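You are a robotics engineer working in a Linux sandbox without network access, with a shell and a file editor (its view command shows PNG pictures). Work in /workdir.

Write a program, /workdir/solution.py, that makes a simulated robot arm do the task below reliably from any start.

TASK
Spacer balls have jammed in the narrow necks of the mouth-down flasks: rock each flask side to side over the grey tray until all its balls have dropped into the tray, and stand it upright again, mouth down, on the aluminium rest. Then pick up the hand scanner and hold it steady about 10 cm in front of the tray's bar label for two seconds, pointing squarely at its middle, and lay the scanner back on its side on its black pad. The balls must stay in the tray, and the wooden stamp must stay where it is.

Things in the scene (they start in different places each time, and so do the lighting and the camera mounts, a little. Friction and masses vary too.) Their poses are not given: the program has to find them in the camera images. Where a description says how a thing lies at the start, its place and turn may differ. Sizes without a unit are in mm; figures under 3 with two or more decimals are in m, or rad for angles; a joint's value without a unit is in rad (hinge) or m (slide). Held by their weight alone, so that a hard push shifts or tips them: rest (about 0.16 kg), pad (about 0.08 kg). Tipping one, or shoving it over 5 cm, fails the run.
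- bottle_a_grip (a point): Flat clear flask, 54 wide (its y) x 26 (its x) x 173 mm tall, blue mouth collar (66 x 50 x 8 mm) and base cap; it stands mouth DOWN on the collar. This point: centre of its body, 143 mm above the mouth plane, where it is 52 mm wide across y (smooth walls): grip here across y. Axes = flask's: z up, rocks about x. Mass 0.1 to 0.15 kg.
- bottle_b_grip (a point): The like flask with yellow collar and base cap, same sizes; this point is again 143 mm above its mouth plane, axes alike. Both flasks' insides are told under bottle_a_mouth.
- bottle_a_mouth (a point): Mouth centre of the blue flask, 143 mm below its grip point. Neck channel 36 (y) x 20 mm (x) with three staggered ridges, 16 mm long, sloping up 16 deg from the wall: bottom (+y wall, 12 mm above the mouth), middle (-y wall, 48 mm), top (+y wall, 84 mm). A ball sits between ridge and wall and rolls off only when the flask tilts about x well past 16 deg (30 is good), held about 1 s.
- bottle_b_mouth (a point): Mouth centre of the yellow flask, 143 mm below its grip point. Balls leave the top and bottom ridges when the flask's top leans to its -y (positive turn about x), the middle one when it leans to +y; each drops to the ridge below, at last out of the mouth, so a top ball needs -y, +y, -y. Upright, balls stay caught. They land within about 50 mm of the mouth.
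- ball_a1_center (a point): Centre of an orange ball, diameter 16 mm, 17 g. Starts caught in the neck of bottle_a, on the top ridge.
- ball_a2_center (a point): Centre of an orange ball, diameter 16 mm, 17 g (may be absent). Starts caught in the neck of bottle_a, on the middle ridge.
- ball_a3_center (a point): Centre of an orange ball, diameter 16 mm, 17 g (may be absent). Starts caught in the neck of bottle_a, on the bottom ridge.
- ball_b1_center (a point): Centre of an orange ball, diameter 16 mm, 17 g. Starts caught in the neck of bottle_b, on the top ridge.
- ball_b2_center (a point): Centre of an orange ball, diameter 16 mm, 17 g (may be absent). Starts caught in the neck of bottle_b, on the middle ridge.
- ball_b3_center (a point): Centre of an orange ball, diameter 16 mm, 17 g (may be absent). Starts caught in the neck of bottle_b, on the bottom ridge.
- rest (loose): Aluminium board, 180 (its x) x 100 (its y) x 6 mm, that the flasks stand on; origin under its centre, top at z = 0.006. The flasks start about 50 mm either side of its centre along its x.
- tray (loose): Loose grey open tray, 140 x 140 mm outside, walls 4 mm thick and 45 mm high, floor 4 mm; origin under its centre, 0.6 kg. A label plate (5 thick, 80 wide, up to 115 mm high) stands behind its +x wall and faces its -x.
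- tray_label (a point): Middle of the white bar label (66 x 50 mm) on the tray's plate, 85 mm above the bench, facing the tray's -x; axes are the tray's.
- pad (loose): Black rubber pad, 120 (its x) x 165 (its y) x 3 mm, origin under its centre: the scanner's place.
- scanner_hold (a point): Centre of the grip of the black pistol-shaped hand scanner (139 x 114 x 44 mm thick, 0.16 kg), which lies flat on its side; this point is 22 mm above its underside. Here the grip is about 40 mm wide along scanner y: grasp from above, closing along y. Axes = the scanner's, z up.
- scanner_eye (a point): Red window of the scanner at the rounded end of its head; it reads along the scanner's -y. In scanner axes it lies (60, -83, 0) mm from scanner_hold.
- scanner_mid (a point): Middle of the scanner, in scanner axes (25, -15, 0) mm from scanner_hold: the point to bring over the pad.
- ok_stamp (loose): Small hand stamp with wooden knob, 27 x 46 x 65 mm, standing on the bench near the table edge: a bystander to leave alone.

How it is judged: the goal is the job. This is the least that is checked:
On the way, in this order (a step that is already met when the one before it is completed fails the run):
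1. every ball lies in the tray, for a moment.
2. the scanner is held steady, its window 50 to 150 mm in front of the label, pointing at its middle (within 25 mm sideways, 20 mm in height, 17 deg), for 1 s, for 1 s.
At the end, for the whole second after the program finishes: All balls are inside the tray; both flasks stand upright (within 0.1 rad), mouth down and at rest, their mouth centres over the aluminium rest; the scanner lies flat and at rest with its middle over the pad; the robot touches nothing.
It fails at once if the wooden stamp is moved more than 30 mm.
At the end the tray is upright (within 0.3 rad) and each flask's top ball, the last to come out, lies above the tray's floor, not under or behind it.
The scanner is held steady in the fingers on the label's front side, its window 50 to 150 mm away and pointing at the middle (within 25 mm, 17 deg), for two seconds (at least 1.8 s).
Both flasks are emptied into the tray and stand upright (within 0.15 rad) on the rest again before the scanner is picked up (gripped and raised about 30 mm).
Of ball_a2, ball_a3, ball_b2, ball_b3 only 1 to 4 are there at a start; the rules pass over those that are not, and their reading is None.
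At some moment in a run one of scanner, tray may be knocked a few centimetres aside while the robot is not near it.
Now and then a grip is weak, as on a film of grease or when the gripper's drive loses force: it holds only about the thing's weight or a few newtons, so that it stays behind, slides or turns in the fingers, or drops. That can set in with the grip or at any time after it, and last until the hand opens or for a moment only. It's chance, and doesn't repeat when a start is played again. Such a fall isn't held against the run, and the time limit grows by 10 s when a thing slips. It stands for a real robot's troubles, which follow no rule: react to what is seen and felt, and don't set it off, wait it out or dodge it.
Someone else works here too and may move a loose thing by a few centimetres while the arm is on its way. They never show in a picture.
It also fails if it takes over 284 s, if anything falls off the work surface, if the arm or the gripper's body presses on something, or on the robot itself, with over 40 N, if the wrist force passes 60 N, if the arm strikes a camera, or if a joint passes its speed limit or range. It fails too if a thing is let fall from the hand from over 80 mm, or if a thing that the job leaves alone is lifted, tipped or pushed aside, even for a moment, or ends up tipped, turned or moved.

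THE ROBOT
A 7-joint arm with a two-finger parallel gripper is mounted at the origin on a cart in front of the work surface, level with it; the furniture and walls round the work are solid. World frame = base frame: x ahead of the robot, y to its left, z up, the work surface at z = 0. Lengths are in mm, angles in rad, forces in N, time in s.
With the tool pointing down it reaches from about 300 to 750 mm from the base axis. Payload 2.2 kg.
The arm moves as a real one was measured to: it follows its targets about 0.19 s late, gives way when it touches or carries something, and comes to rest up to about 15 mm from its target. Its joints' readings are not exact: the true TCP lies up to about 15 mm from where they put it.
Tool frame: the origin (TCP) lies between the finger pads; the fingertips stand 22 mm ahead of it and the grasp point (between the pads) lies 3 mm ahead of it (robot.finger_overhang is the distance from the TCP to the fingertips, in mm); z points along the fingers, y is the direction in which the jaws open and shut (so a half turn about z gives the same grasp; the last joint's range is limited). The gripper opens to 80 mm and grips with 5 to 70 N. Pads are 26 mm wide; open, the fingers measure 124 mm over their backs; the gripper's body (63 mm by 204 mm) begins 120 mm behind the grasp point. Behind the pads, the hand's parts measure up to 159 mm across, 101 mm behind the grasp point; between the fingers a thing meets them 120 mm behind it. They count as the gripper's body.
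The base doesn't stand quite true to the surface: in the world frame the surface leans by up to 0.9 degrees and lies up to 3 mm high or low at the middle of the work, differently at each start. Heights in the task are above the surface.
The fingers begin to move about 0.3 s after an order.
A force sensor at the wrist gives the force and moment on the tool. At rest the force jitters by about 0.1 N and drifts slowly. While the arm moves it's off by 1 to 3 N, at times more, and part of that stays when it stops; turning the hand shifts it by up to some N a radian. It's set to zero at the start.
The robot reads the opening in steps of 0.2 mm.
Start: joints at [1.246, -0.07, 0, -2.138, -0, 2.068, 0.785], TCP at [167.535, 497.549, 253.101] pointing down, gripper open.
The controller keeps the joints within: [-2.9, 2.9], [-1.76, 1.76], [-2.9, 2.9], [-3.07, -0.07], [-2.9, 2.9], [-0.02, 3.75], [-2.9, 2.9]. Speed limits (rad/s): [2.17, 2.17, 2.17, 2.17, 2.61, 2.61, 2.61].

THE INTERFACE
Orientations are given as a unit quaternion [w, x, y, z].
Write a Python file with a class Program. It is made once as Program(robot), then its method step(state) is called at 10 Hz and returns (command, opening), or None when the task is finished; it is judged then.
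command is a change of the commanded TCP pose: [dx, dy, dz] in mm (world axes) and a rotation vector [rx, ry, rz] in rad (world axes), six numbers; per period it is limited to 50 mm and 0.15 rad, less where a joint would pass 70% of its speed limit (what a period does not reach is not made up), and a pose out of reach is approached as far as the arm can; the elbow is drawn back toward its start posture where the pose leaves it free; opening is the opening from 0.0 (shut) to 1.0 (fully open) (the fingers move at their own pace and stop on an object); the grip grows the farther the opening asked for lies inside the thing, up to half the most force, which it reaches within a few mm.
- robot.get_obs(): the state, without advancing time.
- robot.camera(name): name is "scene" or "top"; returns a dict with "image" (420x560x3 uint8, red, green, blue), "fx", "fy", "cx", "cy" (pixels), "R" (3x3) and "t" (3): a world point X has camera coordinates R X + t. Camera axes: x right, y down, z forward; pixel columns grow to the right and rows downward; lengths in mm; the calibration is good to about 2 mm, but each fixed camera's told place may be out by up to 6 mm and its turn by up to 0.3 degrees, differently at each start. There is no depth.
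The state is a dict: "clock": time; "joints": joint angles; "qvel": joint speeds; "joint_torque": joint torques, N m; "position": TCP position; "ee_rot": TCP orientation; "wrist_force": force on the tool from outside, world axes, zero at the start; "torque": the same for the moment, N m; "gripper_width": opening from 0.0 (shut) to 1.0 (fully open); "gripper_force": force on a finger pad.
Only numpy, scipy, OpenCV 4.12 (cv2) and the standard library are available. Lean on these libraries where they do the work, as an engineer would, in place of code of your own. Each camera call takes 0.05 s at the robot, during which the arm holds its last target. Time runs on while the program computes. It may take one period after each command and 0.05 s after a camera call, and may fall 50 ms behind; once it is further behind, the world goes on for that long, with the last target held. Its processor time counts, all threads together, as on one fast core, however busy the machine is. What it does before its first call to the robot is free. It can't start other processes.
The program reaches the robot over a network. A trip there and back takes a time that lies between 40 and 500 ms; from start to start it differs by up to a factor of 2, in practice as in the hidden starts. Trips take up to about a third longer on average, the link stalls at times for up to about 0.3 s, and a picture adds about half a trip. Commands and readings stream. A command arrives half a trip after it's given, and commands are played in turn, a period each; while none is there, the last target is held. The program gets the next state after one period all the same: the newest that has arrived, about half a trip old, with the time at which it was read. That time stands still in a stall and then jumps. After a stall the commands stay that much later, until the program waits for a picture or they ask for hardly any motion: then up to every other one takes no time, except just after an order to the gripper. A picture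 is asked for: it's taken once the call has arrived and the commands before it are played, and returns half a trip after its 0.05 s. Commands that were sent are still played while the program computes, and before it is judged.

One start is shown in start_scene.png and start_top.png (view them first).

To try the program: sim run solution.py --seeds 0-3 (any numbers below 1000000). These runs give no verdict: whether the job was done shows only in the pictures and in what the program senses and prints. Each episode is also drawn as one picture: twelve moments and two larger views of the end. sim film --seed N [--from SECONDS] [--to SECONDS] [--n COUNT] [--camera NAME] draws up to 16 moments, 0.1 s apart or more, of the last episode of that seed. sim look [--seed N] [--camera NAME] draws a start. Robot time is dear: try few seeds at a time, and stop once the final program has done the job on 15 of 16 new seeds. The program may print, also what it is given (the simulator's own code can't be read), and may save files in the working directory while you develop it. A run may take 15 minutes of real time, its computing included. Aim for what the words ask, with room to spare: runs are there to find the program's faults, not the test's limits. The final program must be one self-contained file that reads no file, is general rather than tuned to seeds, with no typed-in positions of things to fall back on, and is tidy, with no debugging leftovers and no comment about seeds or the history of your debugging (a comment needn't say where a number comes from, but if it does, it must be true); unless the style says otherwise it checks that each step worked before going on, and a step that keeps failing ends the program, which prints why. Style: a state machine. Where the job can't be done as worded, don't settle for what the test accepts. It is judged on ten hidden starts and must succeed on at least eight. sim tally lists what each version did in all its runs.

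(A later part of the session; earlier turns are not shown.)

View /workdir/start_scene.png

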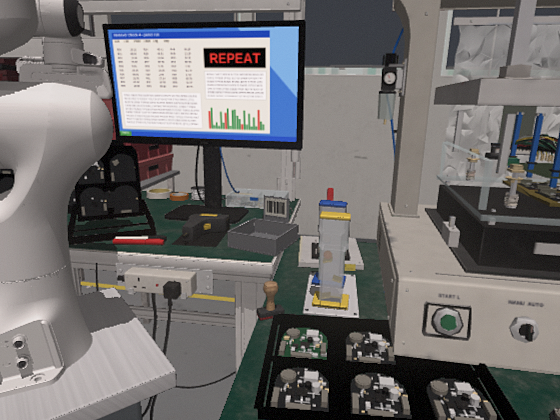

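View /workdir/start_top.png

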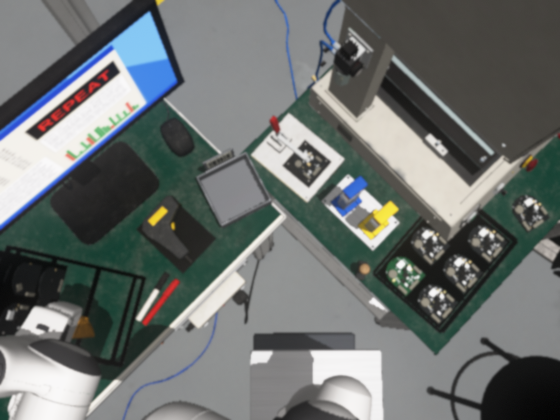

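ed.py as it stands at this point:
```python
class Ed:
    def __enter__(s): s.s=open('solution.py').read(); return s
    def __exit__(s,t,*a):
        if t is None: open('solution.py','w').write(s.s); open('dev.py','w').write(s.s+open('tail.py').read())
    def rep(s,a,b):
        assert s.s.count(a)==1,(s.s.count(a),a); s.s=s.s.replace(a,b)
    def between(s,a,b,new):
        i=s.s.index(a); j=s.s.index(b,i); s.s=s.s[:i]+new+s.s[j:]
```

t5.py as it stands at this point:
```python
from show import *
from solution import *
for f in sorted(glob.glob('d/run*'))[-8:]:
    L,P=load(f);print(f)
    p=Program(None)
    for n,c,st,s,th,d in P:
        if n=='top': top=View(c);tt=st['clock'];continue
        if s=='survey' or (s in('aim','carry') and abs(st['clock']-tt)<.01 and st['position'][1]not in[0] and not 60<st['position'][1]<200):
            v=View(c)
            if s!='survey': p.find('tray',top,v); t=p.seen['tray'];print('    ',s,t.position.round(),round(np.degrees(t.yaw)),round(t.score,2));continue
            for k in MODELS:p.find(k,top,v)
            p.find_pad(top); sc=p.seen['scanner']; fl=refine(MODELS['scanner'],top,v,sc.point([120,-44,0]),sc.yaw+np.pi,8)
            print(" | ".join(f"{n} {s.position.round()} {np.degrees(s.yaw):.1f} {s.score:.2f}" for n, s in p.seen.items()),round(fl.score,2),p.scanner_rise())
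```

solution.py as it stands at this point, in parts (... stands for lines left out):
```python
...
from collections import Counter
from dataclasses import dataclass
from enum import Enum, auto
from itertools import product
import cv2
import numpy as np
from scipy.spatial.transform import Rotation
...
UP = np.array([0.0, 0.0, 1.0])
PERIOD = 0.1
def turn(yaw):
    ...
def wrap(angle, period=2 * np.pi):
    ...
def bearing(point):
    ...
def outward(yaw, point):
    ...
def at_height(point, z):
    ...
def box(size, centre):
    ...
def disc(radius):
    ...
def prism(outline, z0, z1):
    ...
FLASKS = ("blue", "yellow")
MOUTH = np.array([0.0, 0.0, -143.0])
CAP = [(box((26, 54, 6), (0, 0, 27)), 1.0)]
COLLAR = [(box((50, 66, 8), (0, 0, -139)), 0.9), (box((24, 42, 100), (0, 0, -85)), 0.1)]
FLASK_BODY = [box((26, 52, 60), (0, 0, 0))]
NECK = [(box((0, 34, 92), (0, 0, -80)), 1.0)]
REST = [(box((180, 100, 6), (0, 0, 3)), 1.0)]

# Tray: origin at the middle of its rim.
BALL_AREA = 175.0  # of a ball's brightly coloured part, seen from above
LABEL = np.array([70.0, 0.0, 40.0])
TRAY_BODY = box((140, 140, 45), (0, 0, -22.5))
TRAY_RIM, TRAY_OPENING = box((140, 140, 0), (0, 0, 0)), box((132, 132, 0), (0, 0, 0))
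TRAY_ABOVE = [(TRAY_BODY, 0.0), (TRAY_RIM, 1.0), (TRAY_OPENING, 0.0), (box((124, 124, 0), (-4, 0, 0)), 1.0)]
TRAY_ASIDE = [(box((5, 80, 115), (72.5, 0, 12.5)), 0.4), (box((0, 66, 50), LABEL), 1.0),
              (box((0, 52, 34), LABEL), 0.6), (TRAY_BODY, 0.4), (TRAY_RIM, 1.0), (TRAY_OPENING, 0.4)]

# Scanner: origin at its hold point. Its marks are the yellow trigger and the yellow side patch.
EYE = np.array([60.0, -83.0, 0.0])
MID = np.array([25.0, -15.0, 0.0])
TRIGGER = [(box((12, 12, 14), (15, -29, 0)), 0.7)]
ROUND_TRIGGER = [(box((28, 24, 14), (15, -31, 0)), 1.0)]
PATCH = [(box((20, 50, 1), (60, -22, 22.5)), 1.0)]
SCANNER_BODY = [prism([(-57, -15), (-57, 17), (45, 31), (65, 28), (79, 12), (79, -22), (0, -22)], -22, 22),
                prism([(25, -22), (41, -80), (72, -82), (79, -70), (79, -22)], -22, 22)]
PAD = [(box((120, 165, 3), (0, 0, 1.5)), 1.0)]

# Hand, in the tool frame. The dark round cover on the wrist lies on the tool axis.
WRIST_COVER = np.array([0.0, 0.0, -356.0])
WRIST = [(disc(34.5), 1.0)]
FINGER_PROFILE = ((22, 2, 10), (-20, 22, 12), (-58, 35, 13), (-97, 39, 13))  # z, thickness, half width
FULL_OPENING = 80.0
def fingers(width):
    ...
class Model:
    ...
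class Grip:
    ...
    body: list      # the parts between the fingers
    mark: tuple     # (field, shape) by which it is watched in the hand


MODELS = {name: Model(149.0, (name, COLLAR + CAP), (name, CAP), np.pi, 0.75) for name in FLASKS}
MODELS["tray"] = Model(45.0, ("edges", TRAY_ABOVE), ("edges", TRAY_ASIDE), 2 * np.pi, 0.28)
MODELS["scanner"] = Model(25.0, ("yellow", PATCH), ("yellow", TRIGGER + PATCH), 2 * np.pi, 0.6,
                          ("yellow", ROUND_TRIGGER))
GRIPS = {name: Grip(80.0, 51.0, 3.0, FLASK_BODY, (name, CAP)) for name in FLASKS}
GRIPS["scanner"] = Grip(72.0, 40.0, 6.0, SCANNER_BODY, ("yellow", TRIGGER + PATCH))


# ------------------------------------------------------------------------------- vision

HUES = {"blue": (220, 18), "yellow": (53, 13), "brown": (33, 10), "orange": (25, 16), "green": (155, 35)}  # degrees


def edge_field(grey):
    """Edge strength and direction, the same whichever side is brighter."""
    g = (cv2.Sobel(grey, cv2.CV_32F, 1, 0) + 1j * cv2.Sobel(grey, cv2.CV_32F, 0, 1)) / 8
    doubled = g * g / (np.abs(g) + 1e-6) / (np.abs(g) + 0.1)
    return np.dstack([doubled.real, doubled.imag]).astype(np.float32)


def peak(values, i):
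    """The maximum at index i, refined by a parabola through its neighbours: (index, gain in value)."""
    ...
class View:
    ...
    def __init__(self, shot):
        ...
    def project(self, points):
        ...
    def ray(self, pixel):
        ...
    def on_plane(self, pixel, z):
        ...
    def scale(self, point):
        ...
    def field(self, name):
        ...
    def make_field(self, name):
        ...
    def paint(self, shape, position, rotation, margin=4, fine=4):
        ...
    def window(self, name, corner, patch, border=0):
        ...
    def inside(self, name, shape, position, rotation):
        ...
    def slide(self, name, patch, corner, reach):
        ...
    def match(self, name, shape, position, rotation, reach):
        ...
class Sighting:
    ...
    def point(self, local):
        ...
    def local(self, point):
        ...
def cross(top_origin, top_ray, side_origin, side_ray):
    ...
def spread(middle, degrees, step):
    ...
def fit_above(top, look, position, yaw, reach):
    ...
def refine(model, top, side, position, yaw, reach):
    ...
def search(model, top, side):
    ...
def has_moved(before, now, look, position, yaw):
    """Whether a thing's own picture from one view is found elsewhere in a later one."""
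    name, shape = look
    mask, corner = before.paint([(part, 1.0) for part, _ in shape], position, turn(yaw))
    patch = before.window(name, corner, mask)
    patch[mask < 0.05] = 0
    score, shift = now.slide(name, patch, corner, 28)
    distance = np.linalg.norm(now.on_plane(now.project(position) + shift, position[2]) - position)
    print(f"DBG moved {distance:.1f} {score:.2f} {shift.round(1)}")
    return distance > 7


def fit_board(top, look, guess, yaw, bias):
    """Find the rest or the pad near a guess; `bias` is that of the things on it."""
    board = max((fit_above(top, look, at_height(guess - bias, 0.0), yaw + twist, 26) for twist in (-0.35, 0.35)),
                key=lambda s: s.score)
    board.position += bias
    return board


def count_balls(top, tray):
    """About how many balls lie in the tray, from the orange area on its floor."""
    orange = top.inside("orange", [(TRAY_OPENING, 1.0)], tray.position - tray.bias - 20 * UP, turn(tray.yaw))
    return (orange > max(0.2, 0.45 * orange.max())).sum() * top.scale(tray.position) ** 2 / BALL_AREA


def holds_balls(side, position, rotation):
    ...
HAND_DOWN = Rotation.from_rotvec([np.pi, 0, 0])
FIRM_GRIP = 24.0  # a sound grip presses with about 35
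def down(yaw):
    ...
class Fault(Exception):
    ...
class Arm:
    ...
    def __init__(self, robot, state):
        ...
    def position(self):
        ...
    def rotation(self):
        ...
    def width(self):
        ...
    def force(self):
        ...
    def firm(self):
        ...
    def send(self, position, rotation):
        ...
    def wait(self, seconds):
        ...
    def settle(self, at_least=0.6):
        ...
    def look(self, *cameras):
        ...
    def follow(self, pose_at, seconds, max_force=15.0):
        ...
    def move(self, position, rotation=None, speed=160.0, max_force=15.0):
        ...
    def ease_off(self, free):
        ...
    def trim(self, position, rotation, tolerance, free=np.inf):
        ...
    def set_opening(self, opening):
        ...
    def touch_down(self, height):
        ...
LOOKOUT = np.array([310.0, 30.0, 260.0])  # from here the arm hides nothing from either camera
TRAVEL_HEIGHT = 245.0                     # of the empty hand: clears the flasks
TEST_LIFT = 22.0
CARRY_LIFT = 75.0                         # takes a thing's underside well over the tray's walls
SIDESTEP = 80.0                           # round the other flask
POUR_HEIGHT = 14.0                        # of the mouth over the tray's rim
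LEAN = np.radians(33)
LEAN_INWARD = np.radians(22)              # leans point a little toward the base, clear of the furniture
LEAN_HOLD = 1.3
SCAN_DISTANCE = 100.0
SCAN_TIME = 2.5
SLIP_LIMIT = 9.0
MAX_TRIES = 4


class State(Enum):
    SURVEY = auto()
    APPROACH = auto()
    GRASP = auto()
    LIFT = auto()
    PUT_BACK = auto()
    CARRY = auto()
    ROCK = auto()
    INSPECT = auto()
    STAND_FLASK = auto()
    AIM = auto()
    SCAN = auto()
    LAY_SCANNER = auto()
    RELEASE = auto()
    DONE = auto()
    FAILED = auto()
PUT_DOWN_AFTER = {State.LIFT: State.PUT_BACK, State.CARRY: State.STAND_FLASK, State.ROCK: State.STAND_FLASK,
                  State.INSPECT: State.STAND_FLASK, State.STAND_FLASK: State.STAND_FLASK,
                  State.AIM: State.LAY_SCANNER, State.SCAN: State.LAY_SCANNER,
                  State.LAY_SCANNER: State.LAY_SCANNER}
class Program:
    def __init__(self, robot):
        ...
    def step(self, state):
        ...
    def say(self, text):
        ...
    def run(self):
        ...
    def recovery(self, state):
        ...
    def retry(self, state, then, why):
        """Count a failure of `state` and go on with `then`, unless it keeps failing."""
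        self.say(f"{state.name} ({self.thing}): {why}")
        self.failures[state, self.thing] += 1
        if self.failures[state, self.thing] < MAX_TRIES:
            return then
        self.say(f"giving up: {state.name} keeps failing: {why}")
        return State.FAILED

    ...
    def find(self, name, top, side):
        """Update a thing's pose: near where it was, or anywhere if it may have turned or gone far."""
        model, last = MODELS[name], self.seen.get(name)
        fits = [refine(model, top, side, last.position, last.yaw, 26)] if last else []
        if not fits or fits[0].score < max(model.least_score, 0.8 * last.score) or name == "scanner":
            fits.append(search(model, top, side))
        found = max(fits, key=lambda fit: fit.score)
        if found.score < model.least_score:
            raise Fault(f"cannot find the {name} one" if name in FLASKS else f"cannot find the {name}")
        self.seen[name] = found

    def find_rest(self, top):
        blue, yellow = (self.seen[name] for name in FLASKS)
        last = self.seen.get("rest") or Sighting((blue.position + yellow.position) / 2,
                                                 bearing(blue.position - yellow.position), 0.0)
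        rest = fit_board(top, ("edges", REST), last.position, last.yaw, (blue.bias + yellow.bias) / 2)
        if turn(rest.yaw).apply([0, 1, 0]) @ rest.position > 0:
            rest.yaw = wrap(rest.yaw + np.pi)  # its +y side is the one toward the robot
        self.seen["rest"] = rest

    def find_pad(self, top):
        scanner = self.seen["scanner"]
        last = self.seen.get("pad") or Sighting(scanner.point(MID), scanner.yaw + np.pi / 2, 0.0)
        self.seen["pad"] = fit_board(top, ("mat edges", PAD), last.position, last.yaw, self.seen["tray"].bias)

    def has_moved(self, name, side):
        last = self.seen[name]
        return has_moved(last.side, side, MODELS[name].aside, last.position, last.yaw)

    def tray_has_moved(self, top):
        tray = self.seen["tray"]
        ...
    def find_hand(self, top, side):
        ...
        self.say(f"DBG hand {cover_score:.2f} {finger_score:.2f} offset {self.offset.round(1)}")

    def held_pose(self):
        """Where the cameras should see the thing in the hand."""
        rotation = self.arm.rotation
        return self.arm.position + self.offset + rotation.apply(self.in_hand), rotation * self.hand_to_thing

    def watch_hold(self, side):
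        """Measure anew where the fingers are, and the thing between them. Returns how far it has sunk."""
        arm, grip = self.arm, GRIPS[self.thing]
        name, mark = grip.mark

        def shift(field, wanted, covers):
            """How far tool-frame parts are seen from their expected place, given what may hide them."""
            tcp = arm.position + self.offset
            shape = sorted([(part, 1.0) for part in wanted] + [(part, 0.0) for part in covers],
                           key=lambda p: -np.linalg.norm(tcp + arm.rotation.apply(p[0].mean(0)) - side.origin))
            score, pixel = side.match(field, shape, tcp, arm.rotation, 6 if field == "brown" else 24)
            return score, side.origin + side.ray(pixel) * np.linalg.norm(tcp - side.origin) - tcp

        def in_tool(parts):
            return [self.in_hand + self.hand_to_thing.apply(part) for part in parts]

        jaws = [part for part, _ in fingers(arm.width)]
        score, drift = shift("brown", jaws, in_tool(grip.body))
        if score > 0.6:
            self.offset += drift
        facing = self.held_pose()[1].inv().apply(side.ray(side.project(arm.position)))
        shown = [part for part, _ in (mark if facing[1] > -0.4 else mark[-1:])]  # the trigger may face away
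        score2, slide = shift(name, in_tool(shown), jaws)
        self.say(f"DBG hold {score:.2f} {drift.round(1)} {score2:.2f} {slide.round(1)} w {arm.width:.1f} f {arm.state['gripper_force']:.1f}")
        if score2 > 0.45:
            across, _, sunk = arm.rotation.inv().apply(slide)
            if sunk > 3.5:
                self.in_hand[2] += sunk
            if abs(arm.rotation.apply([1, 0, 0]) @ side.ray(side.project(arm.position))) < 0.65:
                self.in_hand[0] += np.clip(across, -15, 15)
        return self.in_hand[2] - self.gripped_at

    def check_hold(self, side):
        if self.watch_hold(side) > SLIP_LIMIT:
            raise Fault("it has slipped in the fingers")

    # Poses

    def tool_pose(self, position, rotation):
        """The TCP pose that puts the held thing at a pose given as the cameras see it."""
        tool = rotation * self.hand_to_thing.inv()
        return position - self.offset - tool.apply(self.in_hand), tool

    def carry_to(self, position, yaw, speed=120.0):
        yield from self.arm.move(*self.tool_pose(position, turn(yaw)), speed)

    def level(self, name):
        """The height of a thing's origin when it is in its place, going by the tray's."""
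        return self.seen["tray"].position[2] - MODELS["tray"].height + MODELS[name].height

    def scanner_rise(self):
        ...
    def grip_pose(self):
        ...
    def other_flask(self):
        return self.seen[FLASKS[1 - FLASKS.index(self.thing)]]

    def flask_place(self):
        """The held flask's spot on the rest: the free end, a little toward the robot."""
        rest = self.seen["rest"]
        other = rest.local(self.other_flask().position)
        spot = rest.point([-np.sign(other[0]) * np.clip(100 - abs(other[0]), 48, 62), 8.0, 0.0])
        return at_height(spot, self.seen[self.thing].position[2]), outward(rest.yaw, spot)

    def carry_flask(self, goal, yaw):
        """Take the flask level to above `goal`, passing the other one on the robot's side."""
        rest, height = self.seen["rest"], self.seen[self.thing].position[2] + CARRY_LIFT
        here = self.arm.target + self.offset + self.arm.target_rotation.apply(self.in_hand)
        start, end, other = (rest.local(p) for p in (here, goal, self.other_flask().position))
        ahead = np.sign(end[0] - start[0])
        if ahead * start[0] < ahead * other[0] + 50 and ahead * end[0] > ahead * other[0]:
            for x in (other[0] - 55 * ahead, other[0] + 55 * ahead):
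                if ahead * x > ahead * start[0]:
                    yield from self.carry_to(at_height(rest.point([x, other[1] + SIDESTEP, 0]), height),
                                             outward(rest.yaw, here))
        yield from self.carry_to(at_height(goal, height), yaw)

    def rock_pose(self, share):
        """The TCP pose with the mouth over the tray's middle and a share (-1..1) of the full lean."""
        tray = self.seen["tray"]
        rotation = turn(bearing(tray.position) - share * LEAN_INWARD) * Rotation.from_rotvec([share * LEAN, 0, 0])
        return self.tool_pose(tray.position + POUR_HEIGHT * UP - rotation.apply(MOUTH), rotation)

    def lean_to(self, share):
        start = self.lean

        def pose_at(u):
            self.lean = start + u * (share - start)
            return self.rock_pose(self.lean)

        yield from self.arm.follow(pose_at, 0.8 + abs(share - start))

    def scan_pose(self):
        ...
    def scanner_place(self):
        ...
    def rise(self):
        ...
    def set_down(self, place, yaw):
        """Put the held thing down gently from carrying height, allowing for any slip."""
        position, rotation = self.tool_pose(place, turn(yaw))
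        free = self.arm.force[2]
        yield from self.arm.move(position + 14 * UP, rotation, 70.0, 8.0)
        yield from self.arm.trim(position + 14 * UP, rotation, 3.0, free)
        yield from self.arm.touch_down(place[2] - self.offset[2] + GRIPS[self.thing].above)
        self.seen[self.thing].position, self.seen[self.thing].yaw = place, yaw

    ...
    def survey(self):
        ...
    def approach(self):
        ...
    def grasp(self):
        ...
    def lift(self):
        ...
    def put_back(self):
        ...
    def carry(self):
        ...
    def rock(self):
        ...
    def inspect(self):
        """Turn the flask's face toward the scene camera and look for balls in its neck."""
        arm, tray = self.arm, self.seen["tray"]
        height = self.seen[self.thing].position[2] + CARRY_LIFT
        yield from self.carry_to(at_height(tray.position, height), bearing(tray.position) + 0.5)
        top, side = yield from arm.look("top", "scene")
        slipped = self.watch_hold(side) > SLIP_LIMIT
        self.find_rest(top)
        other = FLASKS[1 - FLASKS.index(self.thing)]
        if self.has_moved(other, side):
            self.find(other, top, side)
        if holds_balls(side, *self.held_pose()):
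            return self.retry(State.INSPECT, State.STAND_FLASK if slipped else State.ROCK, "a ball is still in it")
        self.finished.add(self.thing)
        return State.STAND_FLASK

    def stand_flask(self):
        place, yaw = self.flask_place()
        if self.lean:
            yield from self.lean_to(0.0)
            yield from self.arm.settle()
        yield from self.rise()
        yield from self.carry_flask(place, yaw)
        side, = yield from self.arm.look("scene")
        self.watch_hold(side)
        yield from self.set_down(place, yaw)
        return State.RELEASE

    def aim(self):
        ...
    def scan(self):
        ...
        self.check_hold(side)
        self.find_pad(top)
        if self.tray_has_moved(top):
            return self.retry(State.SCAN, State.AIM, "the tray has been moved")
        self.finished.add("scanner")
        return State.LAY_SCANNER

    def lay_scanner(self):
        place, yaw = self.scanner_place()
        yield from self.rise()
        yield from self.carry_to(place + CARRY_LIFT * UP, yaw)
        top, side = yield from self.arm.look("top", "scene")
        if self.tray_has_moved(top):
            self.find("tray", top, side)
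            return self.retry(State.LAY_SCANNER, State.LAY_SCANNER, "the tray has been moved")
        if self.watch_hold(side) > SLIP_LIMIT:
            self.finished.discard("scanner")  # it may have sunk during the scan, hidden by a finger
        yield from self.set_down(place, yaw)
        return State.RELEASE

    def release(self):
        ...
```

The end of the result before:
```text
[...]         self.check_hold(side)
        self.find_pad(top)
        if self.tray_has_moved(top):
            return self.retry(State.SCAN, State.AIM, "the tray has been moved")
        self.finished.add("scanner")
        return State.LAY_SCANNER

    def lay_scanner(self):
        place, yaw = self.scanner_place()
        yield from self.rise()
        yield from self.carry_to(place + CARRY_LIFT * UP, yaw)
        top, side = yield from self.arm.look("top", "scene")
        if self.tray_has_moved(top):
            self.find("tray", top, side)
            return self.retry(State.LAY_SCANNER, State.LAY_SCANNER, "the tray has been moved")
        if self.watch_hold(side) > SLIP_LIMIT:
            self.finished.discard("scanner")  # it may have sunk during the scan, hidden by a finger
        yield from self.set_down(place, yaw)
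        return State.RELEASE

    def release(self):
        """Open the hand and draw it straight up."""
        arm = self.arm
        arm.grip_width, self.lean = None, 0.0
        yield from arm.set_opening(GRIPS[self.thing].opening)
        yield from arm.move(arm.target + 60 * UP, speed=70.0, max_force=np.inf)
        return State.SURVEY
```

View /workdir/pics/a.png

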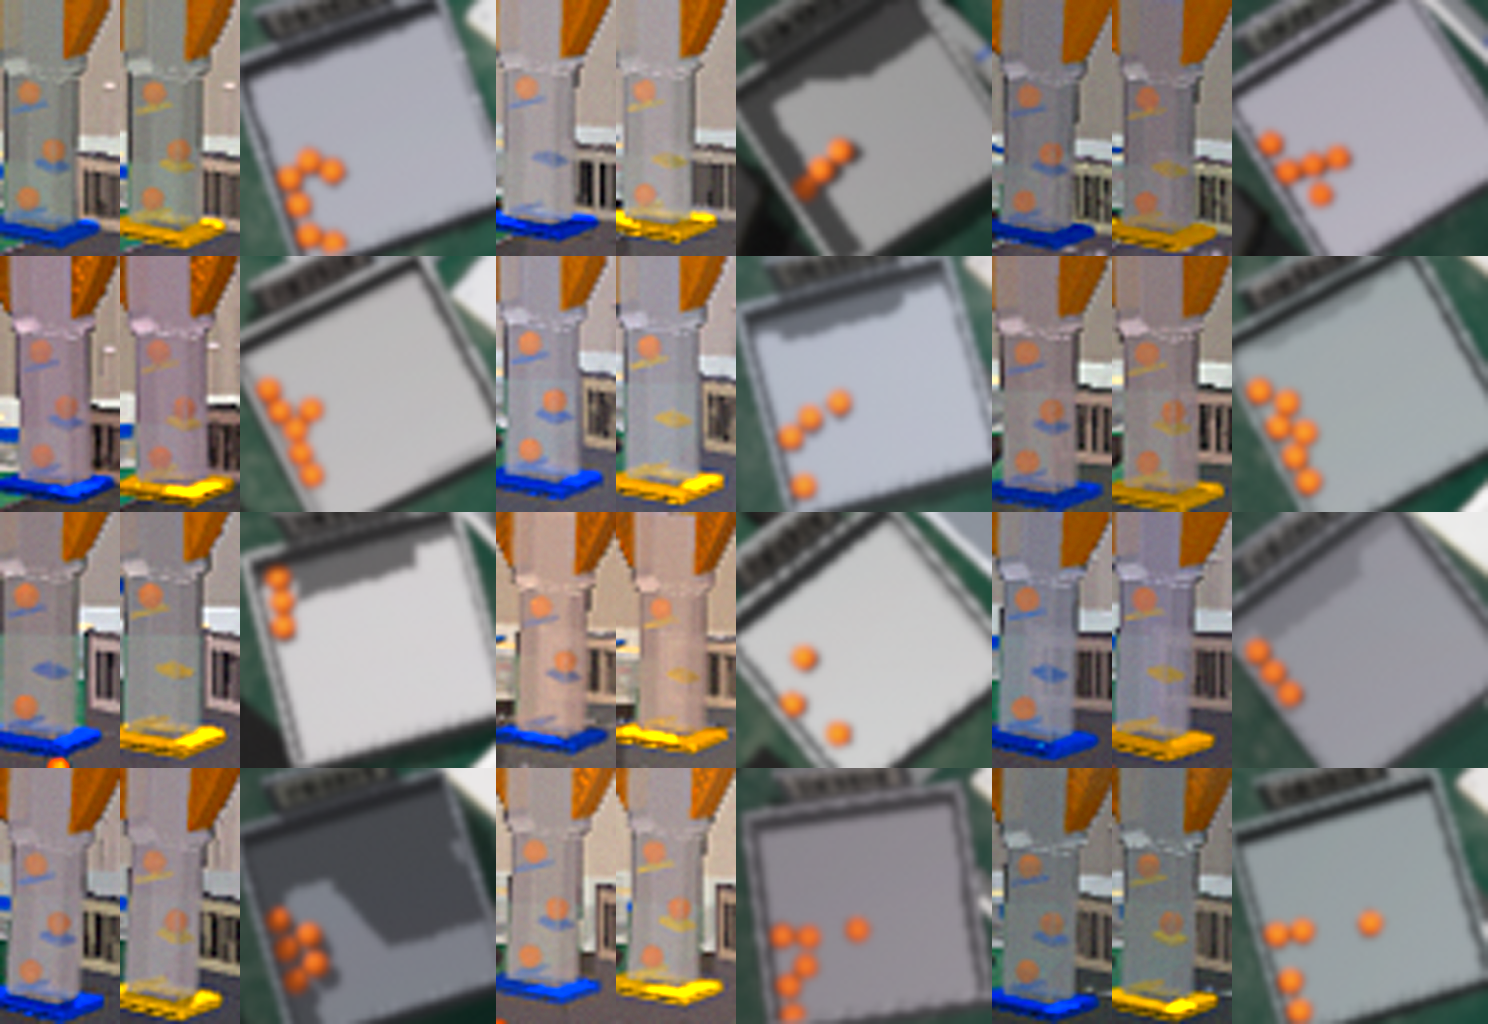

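```bash
cd /workdir; python3 - <<'E'
from ed import Ed
with Ed() as e:
    e.between("    def find_rest(","    def has_moved(self",'''    def find_board(self, name, look, top, guess, bias):
        """Update the pose of the rest or the pad; while it is hidden the last one stands."""
        board = fit_board(top, look, self.seen.get(name, guess), bias)
        if board.score > 0.25:
            self.seen[name] = board
        elif name not in self.seen:
            raise Fault(f"cannot find the {name}")

    def find_rest(self, top):
        blue, yellow = (self.seen[name] for name in FLASKS)
        guess = Sighting((blue.position + yellow.position) / 2, bearing(blue.position - yellow.position), 0.0)
        self.find_board("rest", ("edges", REST), top, guess, (blue.bias + yellow.bias) / 2)
        rest = self.seen["rest"]
        rest.yaw = outward(rest.yaw - np.pi / 2, rest.position) + np.pi / 2  # +y toward the robot

    def find_pad(self, top):
        scanner = self.seen["scanner"]
        guess = Sighting(scanner.point(MID), scanner.yaw + np.pi / 2, 0.0)
        self.find_board("pad", ("mat edges", PAD), top, guess, self.seen["tray"].bias)

''')
    e.between("def fit_board(","def count_balls",'''def fit_board(top, look, guess, bias):
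    """Find a flat board near a guessed pose; `bias` is that of a thing near it."""
    middle = at_height(guess.position - bias, 0.0)
    board = max((fit_above(top, look, middle, guess.yaw + twist, 26) for twist in (-0.35, 0.35)),
                key=lambda s: s.score)
    board.position += bias
    return board


''')
    e.between("    def watch_hold(","    def check_hold",'''    def seen_shift(self, side, field, parts, covers, reach):
        """How far tool-frame parts, partly hidden by `covers`, are seen from their expected place."""
        tcp, rotation = self.arm.position + self.offset, self.arm.rotation
        shape = [(part, 1.0) for part in parts] + [(part, 0.0) for part in covers]
        shape.sort(key=lambda item: -np.linalg.norm(tcp + rotation.apply(item[0].mean(0)) - side.origin))
        score, pixel = side.match(field, shape, tcp, rotation, reach)
        return score, side.origin + side.ray(pixel) * np.linalg.norm(tcp - side.origin) - tcp

    def watch_hold(self, side):
        """Measure anew where the fingers are, and the thing between them. Returns how far it has sunk."""
        arm, grip = self.arm, GRIPS[self.thing]
        sight = arm.rotation.inv().apply(side.ray(side.project(arm.position)))
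        field, marks = grip.mark
        if self.hand_to_thing.inv().apply(sight)[1] < -0.4:
            marks = marks[-1:]  # the scanner's trigger faces away
        jaws = [part for part, _ in fingers(arm.width)]
        body = [self.in_hand + self.hand_to_thing.apply(part) for part in grip.body]
        marks = [self.in_hand + self.hand_to_thing.apply(part) for part, _ in marks]

        score, drift = self.seen_shift(side, "brown", jaws, body, 6)
        if score > 0.6:
            self.offset += drift
        score, slide = self.seen_shift(side, field, marks, jaws, 24)
        if score > 0.45:
            across, _, sunk = arm.rotation.inv().apply(slide)
            if sunk > 3.5:
                self.in_hand[2] += sunk
            if abs(sight[0]) < 0.65:  # the tool's x lies across the line of sight
                self.in_hand[0] += np.clip(across, -15, 15)
        return self.in_hand[2] - self.gripped_at

''')
    e.rep('''        return self.seen[FLASKS[1 - FLASKS.index(self.thing)]]''','''        return FLASKS[1 - FLASKS.index(self.thing)]''')
    e.s=e.s.replace("self.other_flask().position","self.seen[self.other_flask()].position")
    e.rep("        other = FLASKS[1 - FLASKS.index(self.thing)]\n        if self.has_moved(other, side):\n            self.find(other, top","        if self.has_moved(self.other_flask(), side):\n            self.find(self.other_flask(), top")
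    e.rep("position + 14 * UP, rotation, 70.0, 8.0)","position + 14 * UP, rotation, 45.0, 8.0)")
    e.rep('''    def carry_to(self, position, yaw, speed=120.0):
        yield from self.arm.move(*self.tool_pose(position, turn(yaw)), speed)''','''    def carry_to(self, position, yaw):
        yield from self.arm.move(*self.tool_pose(position, turn(yaw)), speed=120.0)''')
    e.rep('''f"cannot find the {name} one" if name in FLASKS else f"cannot find the {name}"''','''f"cannot find the {name} flask standing" if name in FLASKS else f"cannot find the {name}"''')
    e.rep("    # Poses\n","    # Poses and moves\n")
    e.rep("    def lean_to(self, share):\n",'    def lean_to(self, share):\n        """Swing the flask about its mouth."""\n')
    e.rep('''        """Whether a thing's own''' if 0 else "ROUND_TRIGGER = ","NEAR_TRIGGER = ")
    e.rep("ROUND_TRIGGER","NEAR_TRIGGER")
    e.rep("BALL_AREA = 175.0  # of a ball's brightly coloured part, seen from above\n","")
    e.rep("\n\n\ndef edge_field","\nBALL_AREA = 175.0  # mm^2 of a ball's strongly coloured part, seen from above\n\n\ndef edge_field")
    e.rep("SLIP_LIMIT = 9.0\n","SLIP_LIMIT = 9.0                          # a thing that sinks further is put down and gripped anew\n")
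    e.rep('''        self.say(f"{state.name} ({self.thing}): {why}")''','''        self.say(f"{state.name} ({self.thing or 'start'}): {why}")''')
    e.rep("    def stand_flask(self):\n",'    def stand_flask(self):\n        """Take the flask back and stand it on the rest."""\n')
    e.rep("    def lay_scanner(self):\n",'    def lay_scanner(self):\n        """Take the scanner back and lay it on the pad, clear of the tray."""\n')
    e.s=''.join(l for l in e.s.splitlines(True) if 'DBG' not in l)
E
awk 'length>120' solution.py; grep -n -i -E 'seed|dbg' solution.py; sed -n '/-- motion/,/def check_hold/p' solution.py; python3 t5.py | grep scanner | wc -l; time sim run solution.py --seeds 100-103
```

```text
# ------------------------------------------------------------------------------- motion

HAND_DOWN = Rotation.from_rotvec([np.pi, 0, 0])
FIRM_GRIP = 24.0  # a sound grip presses with about 35


def down(yaw):
    return turn(yaw) * HAND_DOWN


class Fault(Exception):
    """A step did not work."""


class Arm:
    """Motion primitives: generators that yield one command per period."""

    def __init__(self, robot, state):
        self.robot, self.state = robot, state
        self.target, self.target_rotation = self.position.copy(), self.rotation
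        self.opening = FULL_OPENING
        self.grip_width = None    # set while a thing is held
        self.need_firm = False    # whether a weakening grip interrupts the motion
        self.weak_periods = 0

    @property
    def position(self):
        return np.asarray(self.state["position"])

    @property
    def rotation(self):
        return Rotation.from_quat(self.state["ee_rot"], scalar_first=True)

    @property
    def width(self):
        return self.state["gripper_width"] * FULL_OPENING

    @property
    def force(self):
        return np.asarray(self.state["wrist_force"])

    @property
    def firm(self):
        return self.state["gripper_force"] > FIRM_GRIP

    def send(self, position, rotation):
        """Command one period, and watch the grip."""
        command = np.r_[position - self.target, (rotation * self.target_rotation.inv()).as_rotvec()]
        self.target, self.target_rotation = position, rotation
        yield command
        if self.grip_width is None:
            return
        if self.width < self.grip_width - 15:
            self.grip_width = None
            raise Fault("it has dropped from the hand")
        self.weak_periods = 0 if self.firm else self.weak_periods + 1
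        if self.need_firm and self.weak_periods >= 4:
            raise Fault("the grip has gone weak")

    def wait(self, seconds):
        for _ in range(round(seconds / PERIOD)):
            yield from self.send(self.target, self.target_rotation)

    def settle(self, at_least=0.6):
        """Wait until the readings, which come late, show arm and fingers at rest."""
        yield from self.wait(at_least)
        for _ in range(12):
            clock, position, width = self.state["clock"], self.position, self.width
            yield from self.wait(0.2)
            fresh = self.state["clock"] - clock > 0.1
            if fresh and np.linalg.norm(self.position - position) < 0.4 and abs(self.width - width) < 0.3:
                return

    def look(self, *cameras):
        """Come to rest and take pictures; a picture waits for the commands under way."""
        yield from self.wait(0.4)
        views = [View(self.robot.camera(name)) for name in cameras]
        yield from self.wait(0.1)
        return views

    def follow(self, pose_at, seconds, max_force=15.0):
        """Run smoothly through pose_at(0..1); back off if the force changes by over max_force."""
        start = self.force
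        for u in np.linspace(0, 1, max(3, int(np.ceil(seconds / PERIOD))) + 1)[1:]:
            yield from self.send(*pose_at(u * u * (3 - 2 * u)))
            push = self.force - start
            if np.linalg.norm(push) > max_force:
                yield from self.move(self.position + 5 * push / np.linalg.norm(push), self.rotation, 300.0, np.inf)
                raise Fault("the hand met something")

    def move(self, position, rotation=None, speed=160.0, max_force=15.0):
        """Go straight to a pose at a mean speed in mm/s."""
        start, start_rotation = self.target, self.target_rotation
        swing = np.zeros(3) if rotation is None else (rotation * start_rotation.inv()).as_rotvec()
        distance = np.linalg.norm(position - start)
        seconds = max(distance / speed, np.linalg.norm(swing) / 0.6, np.sqrt(distance / 150))
        yield from self.follow(
            lambda u: (start + u * (position - start), Rotation.from_rotvec(u * swing) * start_rotation),
            seconds, max_force)

    def ease_off(self, free):
        """Back up if the hand presses down on something; `free` is the force read in the air."""
        pressing = self.force[2] - free
        if pressing > 5.0:
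            yield from self.move(self.target + UP * min((pressing - 3.0) / 2, 10.0), max_force=np.inf)

    def trim(self, position, rotation, tolerance, free=np.inf):
        """Take out what the arm falls short of a pose by, unless something is in the way."""
        yield from self.settle()
        for _ in range(3):
            error, swing = position - self.position, rotation * self.rotation.inv()
            if np.linalg.norm(error) < tolerance and swing.magnitude() < 0.008 * tolerance:
                break
            if self.force[2] - free > 4.0:
                break
            yield from self.move(self.target + error, swing * self.target_rotation)
            yield from self.settle()
        yield from self.ease_off(free)

    def set_opening(self, opening):
        self.opening = opening
        yield from self.settle(1.2)

    def touch_down(self, height):
        """Sink until the load rests on something, at the lowest with the TCP at about `height`."""
        yield from self.settle()
        free, lowest = self.force[2], self.target[2] - self.position[2] + height - 14
        for _ in range(3):
            while self.target[2] > lowest and self.position[2] > height - 2 and self.force[2] < free + 2.5:
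                yield from self.send(self.target - 1.2 * UP, self.target_rotation)
            yield from self.settle()
            if self.force[2] > free + 1.5:
                break
        yield from self.ease_off(free)


# ------------------------------------------------------------------------------ the job

LOOKOUT = np.array([310.0, 30.0, 260.0])  # from here the arm hides nothing from either camera
TRAVEL_HEIGHT = 245.0                     # of the empty hand: clears the flasks
TEST_LIFT = 22.0
CARRY_LIFT = 75.0                         # takes a thing's underside well over the tray's walls
SIDESTEP = 80.0                           # round the other flask
POUR_HEIGHT = 14.0                        # of the mouth over the tray's rim
LEAN = np.radians(33)
LEAN_INWARD = np.radians(22)              # leans point a little toward the base, clear of the furniture
LEAN_HOLD = 1.3
SCAN_DISTANCE = 100.0
SCAN_TIME = 2.5
SLIP_LIMIT = 9.0                          # a thing that sinks further is put down and gripped anew
MAX_TRIES = 4


class State(Enum):
    SURVEY = auto()
    APPROACH = auto()
    GRASP = auto()
    LIFT = auto()
    PUT_BACK = auto()
    CARRY = auto()
    ROCK = auto()
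    INSPECT = auto()
    STAND_FLASK = auto()
    AIM = auto()
    SCAN = auto()
    LAY_SCANNER = auto()
    RELEASE = auto()
    DONE = auto()
    FAILED = auto()


# Where to go when a state faults with the thing still in the hand. Otherwise: RELEASE.
PUT_DOWN_AFTER = {State.LIFT: State.PUT_BACK, State.CARRY: State.STAND_FLASK, State.ROCK: State.STAND_FLASK,
                  State.INSPECT: State.STAND_FLASK, State.STAND_FLASK: State.STAND_FLASK,
                  State.AIM: State.LAY_SCANNER, State.SCAN: State.LAY_SCANNER,
                  State.LAY_SCANNER: State.LAY_SCANNER}


class Program:
    def __init__(self, robot):
        self.robot = robot
        self.arm = None
        self.machine = self.run()
        self.seen = {}              # name -> Sighting
        self.offset = np.zeros(3)   # where the cameras see the hand, less where the joints put it
        self.thing = None           # name of the thing being worked on
        self.in_hand = np.zeros(3)  # its origin in the tool frame
        self.gripped_at = 0.0       # in_hand's z when the fingers closed
        self.hand_to_thing = None   # its rotation in the tool frame
        self.lean = 0.0             # the flask's share of the full lean
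        self.finished = set()       # flasks that are empty, and the scanner once it has scanned
        self.failures = Counter()

    def step(self, state):
        if self.arm is None:
            self.arm = Arm(self.robot, state)
        self.arm.state = state
        command = next(self.machine, None)
        return None if command is None else (command, self.arm.opening / FULL_OPENING)

    def say(self, text):
        print(f"{self.arm.state['clock']:6.1f} s  {text}")

    def run(self):
        state = State.SURVEY
        while state not in (State.DONE, State.FAILED):
            self.arm.need_firm = state in (State.LIFT, State.CARRY, State.ROCK, State.AIM, State.SCAN)
            try:
                state = yield from getattr(self, state.name.lower())()
            except Fault as fault:
                state = self.retry(state, self.recovery(state), fault)

    def recovery(self, state):
        if self.arm.grip_width is not None:
            return PUT_DOWN_AFTER.get(state, State.RELEASE)
        return State.SURVEY if state in (State.SURVEY, State.APPROACH) else State.RELEASE

    def retry(self, state, then, why):
        """Count a failure of `state` and go on with `then`, unless it keeps failing."""
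        self.say(f"{state.name} ({self.thing or 'start'}): {why}")
        self.failures[state, self.thing] += 1
        if self.failures[state, self.thing] < MAX_TRIES:
            return then
        self.say(f"giving up: {state.name} keeps failing: {why}")
        return State.FAILED

    # Seeing

    def find(self, name, top, side):
        """Update a thing's pose: near where it was, or anywhere if it may have turned or gone far."""
        model, last = MODELS[name], self.seen.get(name)
        fits = [refine(model, top, side, last.position, last.yaw, 26)] if last else []
        if not fits or fits[0].score < max(model.least_score, 0.8 * last.score) or name == "scanner":
            fits.append(search(model, top, side))
        found = max(fits, key=lambda fit: fit.score)
        if found.score < model.least_score:
            raise Fault(f"cannot find the {name} flask standing" if name in FLASKS else f"cannot find the {name}")
        self.seen[name] = found

    def find_board(self, name, look, top, guess, bias):
        """Update the pose of the rest or the pad; while it is hidden the last one stands."""
        board = fit_board(top, look, self.seen.get(name, guess), bias)
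        if board.score > 0.25:
            self.seen[name] = board
        elif name not in self.seen:
            raise Fault(f"cannot find the {name}")

    def find_rest(self, top):
        blue, yellow = (self.seen[name] for name in FLASKS)
        guess = Sighting((blue.position + yellow.position) / 2, bearing(blue.position - yellow.position), 0.0)
        self.find_board("rest", ("edges", REST), top, guess, (blue.bias + yellow.bias) / 2)
        rest = self.seen["rest"]
        rest.yaw = outward(rest.yaw - np.pi / 2, rest.position) + np.pi / 2  # +y toward the robot

    def find_pad(self, top):
        scanner = self.seen["scanner"]
        guess = Sighting(scanner.point(MID), scanner.yaw + np.pi / 2, 0.0)
        self.find_board("pad", ("mat edges", PAD), top, guess, self.seen["tray"].bias)

    def has_moved(self, name, side):
        last = self.seen[name]
        return has_moved(last.side, side, MODELS[name].aside, last.position, last.yaw)

    def tray_has_moved(self, top):
        tray = self.seen["tray"]
        return has_moved(tray.top, top, MODELS["tray"].above, tray.position - tray.bias, tray.yaw)

    def find_hand(self, top, side):
        """Measure the offset between cameras and joints, from the wrist cover and the fingers."""
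        position, rotation = self.arm.position, self.arm.rotation
        to_cover = rotation.apply(WRIST_COVER)
        cover_score, cover = top.match("edges", WRIST, position + to_cover, rotation, 16)
        finger_score, tcp = side.match("brown", fingers(self.arm.width), position, rotation, 14)
        if cover_score < 0.3 or finger_score < 0.6:
            raise Fault("cannot see the hand")
        self.offset = cross(top.origin - to_cover, top.ray(cover), side.origin, side.ray(tcp)) - position

    def held_pose(self):
        """Where the cameras should see the thing in the hand."""
        rotation = self.arm.rotation
        return self.arm.position + self.offset + rotation.apply(self.in_hand), rotation * self.hand_to_thing

    def seen_shift(self, side, field, parts, covers, reach):
        """How far tool-frame parts, partly hidden by `covers`, are seen from their expected place."""
        tcp, rotation = self.arm.position + self.offset, self.arm.rotation
        shape = [(part, 1.0) for part in parts] + [(part, 0.0) for part in covers]
        shape.sort(key=lambda item: -np.linalg.norm(tcp + rotation.apply(item[0].mean(0)) - side.origin))
        score, pixel = side.match(field, shape, tcp, rotation, reach)
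        return score, side.origin + side.ray(pixel) * np.linalg.norm(tcp - side.origin) - tcp

    def watch_hold(self, side):
        """Measure anew where the fingers are, and the thing between them. Returns how far it has sunk."""
        arm, grip = self.arm, GRIPS[self.thing]
        sight = arm.rotation.inv().apply(side.ray(side.project(arm.position)))
        field, marks = grip.mark
        if self.hand_to_thing.inv().apply(sight)[1] < -0.4:
            marks = marks[-1:]  # the scanner's trigger faces away
        jaws = [part for part, _ in fingers(arm.width)]
        body = [self.in_hand + self.hand_to_thing.apply(part) for part in grip.body]
        marks = [self.in_hand + self.hand_to_thing.apply(part) for part, _ in marks]

        score, drift = self.seen_shift(side, "brown", jaws, body, 6)
        if score > 0.6:
            self.offset += drift
        score, slide = self.seen_shift(side, field, marks, jaws, 24)
        if score > 0.45:
            across, _, sunk = arm.rotation.inv().apply(slide)
            if sunk > 3.5:
                self.in_hand[2] += sunk
            if abs(sight[0]) < 0.65:  # the tool's x lies across the line of sight
                self.in_hand[0] += np.clip(across, -15, 15)
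        return self.in_hand[2] - self.gripped_at

    def check_hold(self, side):
3
seed 100: ran (156.77 s, 1.02 s of it while the program computed)
  peaks (forces smoothed over 0.04 s; joint_speed as a share of its limit): {'wrist_N': 6.62, 'joint_speed': 0.47}; upsets: ['tray knocked at 6.2 s']
  printed:
       3.5 s  about 0 balls in the tray; finished: []
      58.3 s  about 1 balls in the tray; finished: ['blue']
     114.8 s  about 3 balls in the tray; finished: ['blue', 'yellow']
     155.2 s  about 3 balls in the tray; finished: ['blue', 'scanner', 'yellow']
     155.2 s  done
seed 101: ran (155.94 s, 0.84 s of it while the program computed)
  peaks (forces smoothed over 0.04 s; joint_speed as a share of its limit): {'wrist_N': 5.09, 'joint_speed': 0.46}; upsets: ['scanner knocked at 23.3 s']
  printed:
       3.5 s  about 0 balls in the tray; finished: []
      58.2 s  about 2 balls in the tray; finished: ['blue']
     114.0 s  about 5 balls in the tray; finished: ['blue', 'yellow']
     154.4 s  about 5 balls in the tray; finished: ['blue', 'scanner', 'yellow']
     154.4 s  done
seed 102: ran (168.37 s, 1.55 s of it while the program computed)
  peaks (forces smoothed over 0.04 s; joint_speed as a share of its limit): {'wrist_N': 5.56, 'joint_speed': 0.46}; upsets: ['tray knocked at 8.3 s', 'tray was moved 26 mm at 20.1 s']
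  printed:
       3.6 s  about 0 balls in the tray; finished: []
      23.2 s  CARRY (blue): the tray has been moved
      67.9 s  about 2 balls in the tray; finished: ['blue']
     124.3 s  about 3 balls in the tray; finished: ['blue', 'yellow']
     166.8 s  about 3 balls in the tray; finished: ['blue', 'scanner', 'yellow']
     166.8 s  done
seed 103: ran (163.07 s, 1.01 s of it while the program computed)
  peaks (forces smoothed over 0.04 s; joint_speed as a share of its limit): {'wrist_N': 5.38, 'joint_speed': 0.47}; upsets: ['tray knocked at 17.9 s', 'tray was moved 18 mm at 19.0 s']
  printed:
       3.7 s  about 0 balls in the tray; finished: []
      22.4 s  CARRY (yellow): the tray has been moved
      65.5 s  about 3 balls in the tray; finished: ['yellow']
     120.6 s  about 6 balls in the tray; finished: ['blue', 'yellow']
     161.5 s  about 6 balls in the tray; finished: ['blue', 'scanner', 'yellow']
     161.5 s  done
seed 100 drawn, picture: /workdir/pics/film_36_100.png
seed 101 drawn, picture: /workdir/pics/film_36_101.png
seed 102 drawn, picture: /workdir/pics/film_36_102.png
seed 103 drawn, picture: /workdir/pics/film_36_103.png
4 run
Traceback (most recent call last):
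  File "/workdir/t5.py", line 10, in <module>
    if s!='survey': p.find('tray',top,v); t=p.seen['tray'];print('    ',s,t.position.round(),round(np.degrees(t.yaw)),round(t.score,2));continue
                    ~~~~~~^^^^^^^^^^^^^^
  File "/workdir/solution.py", line 570, in find
    raise Fault(f"cannot find the {name} flask standing" if name in FLASKS else f"cannot find the {name}")
solution.Fault: cannot find the tray

real	6m55.814s
user	0m0.062s
sys	0m0.008s
```

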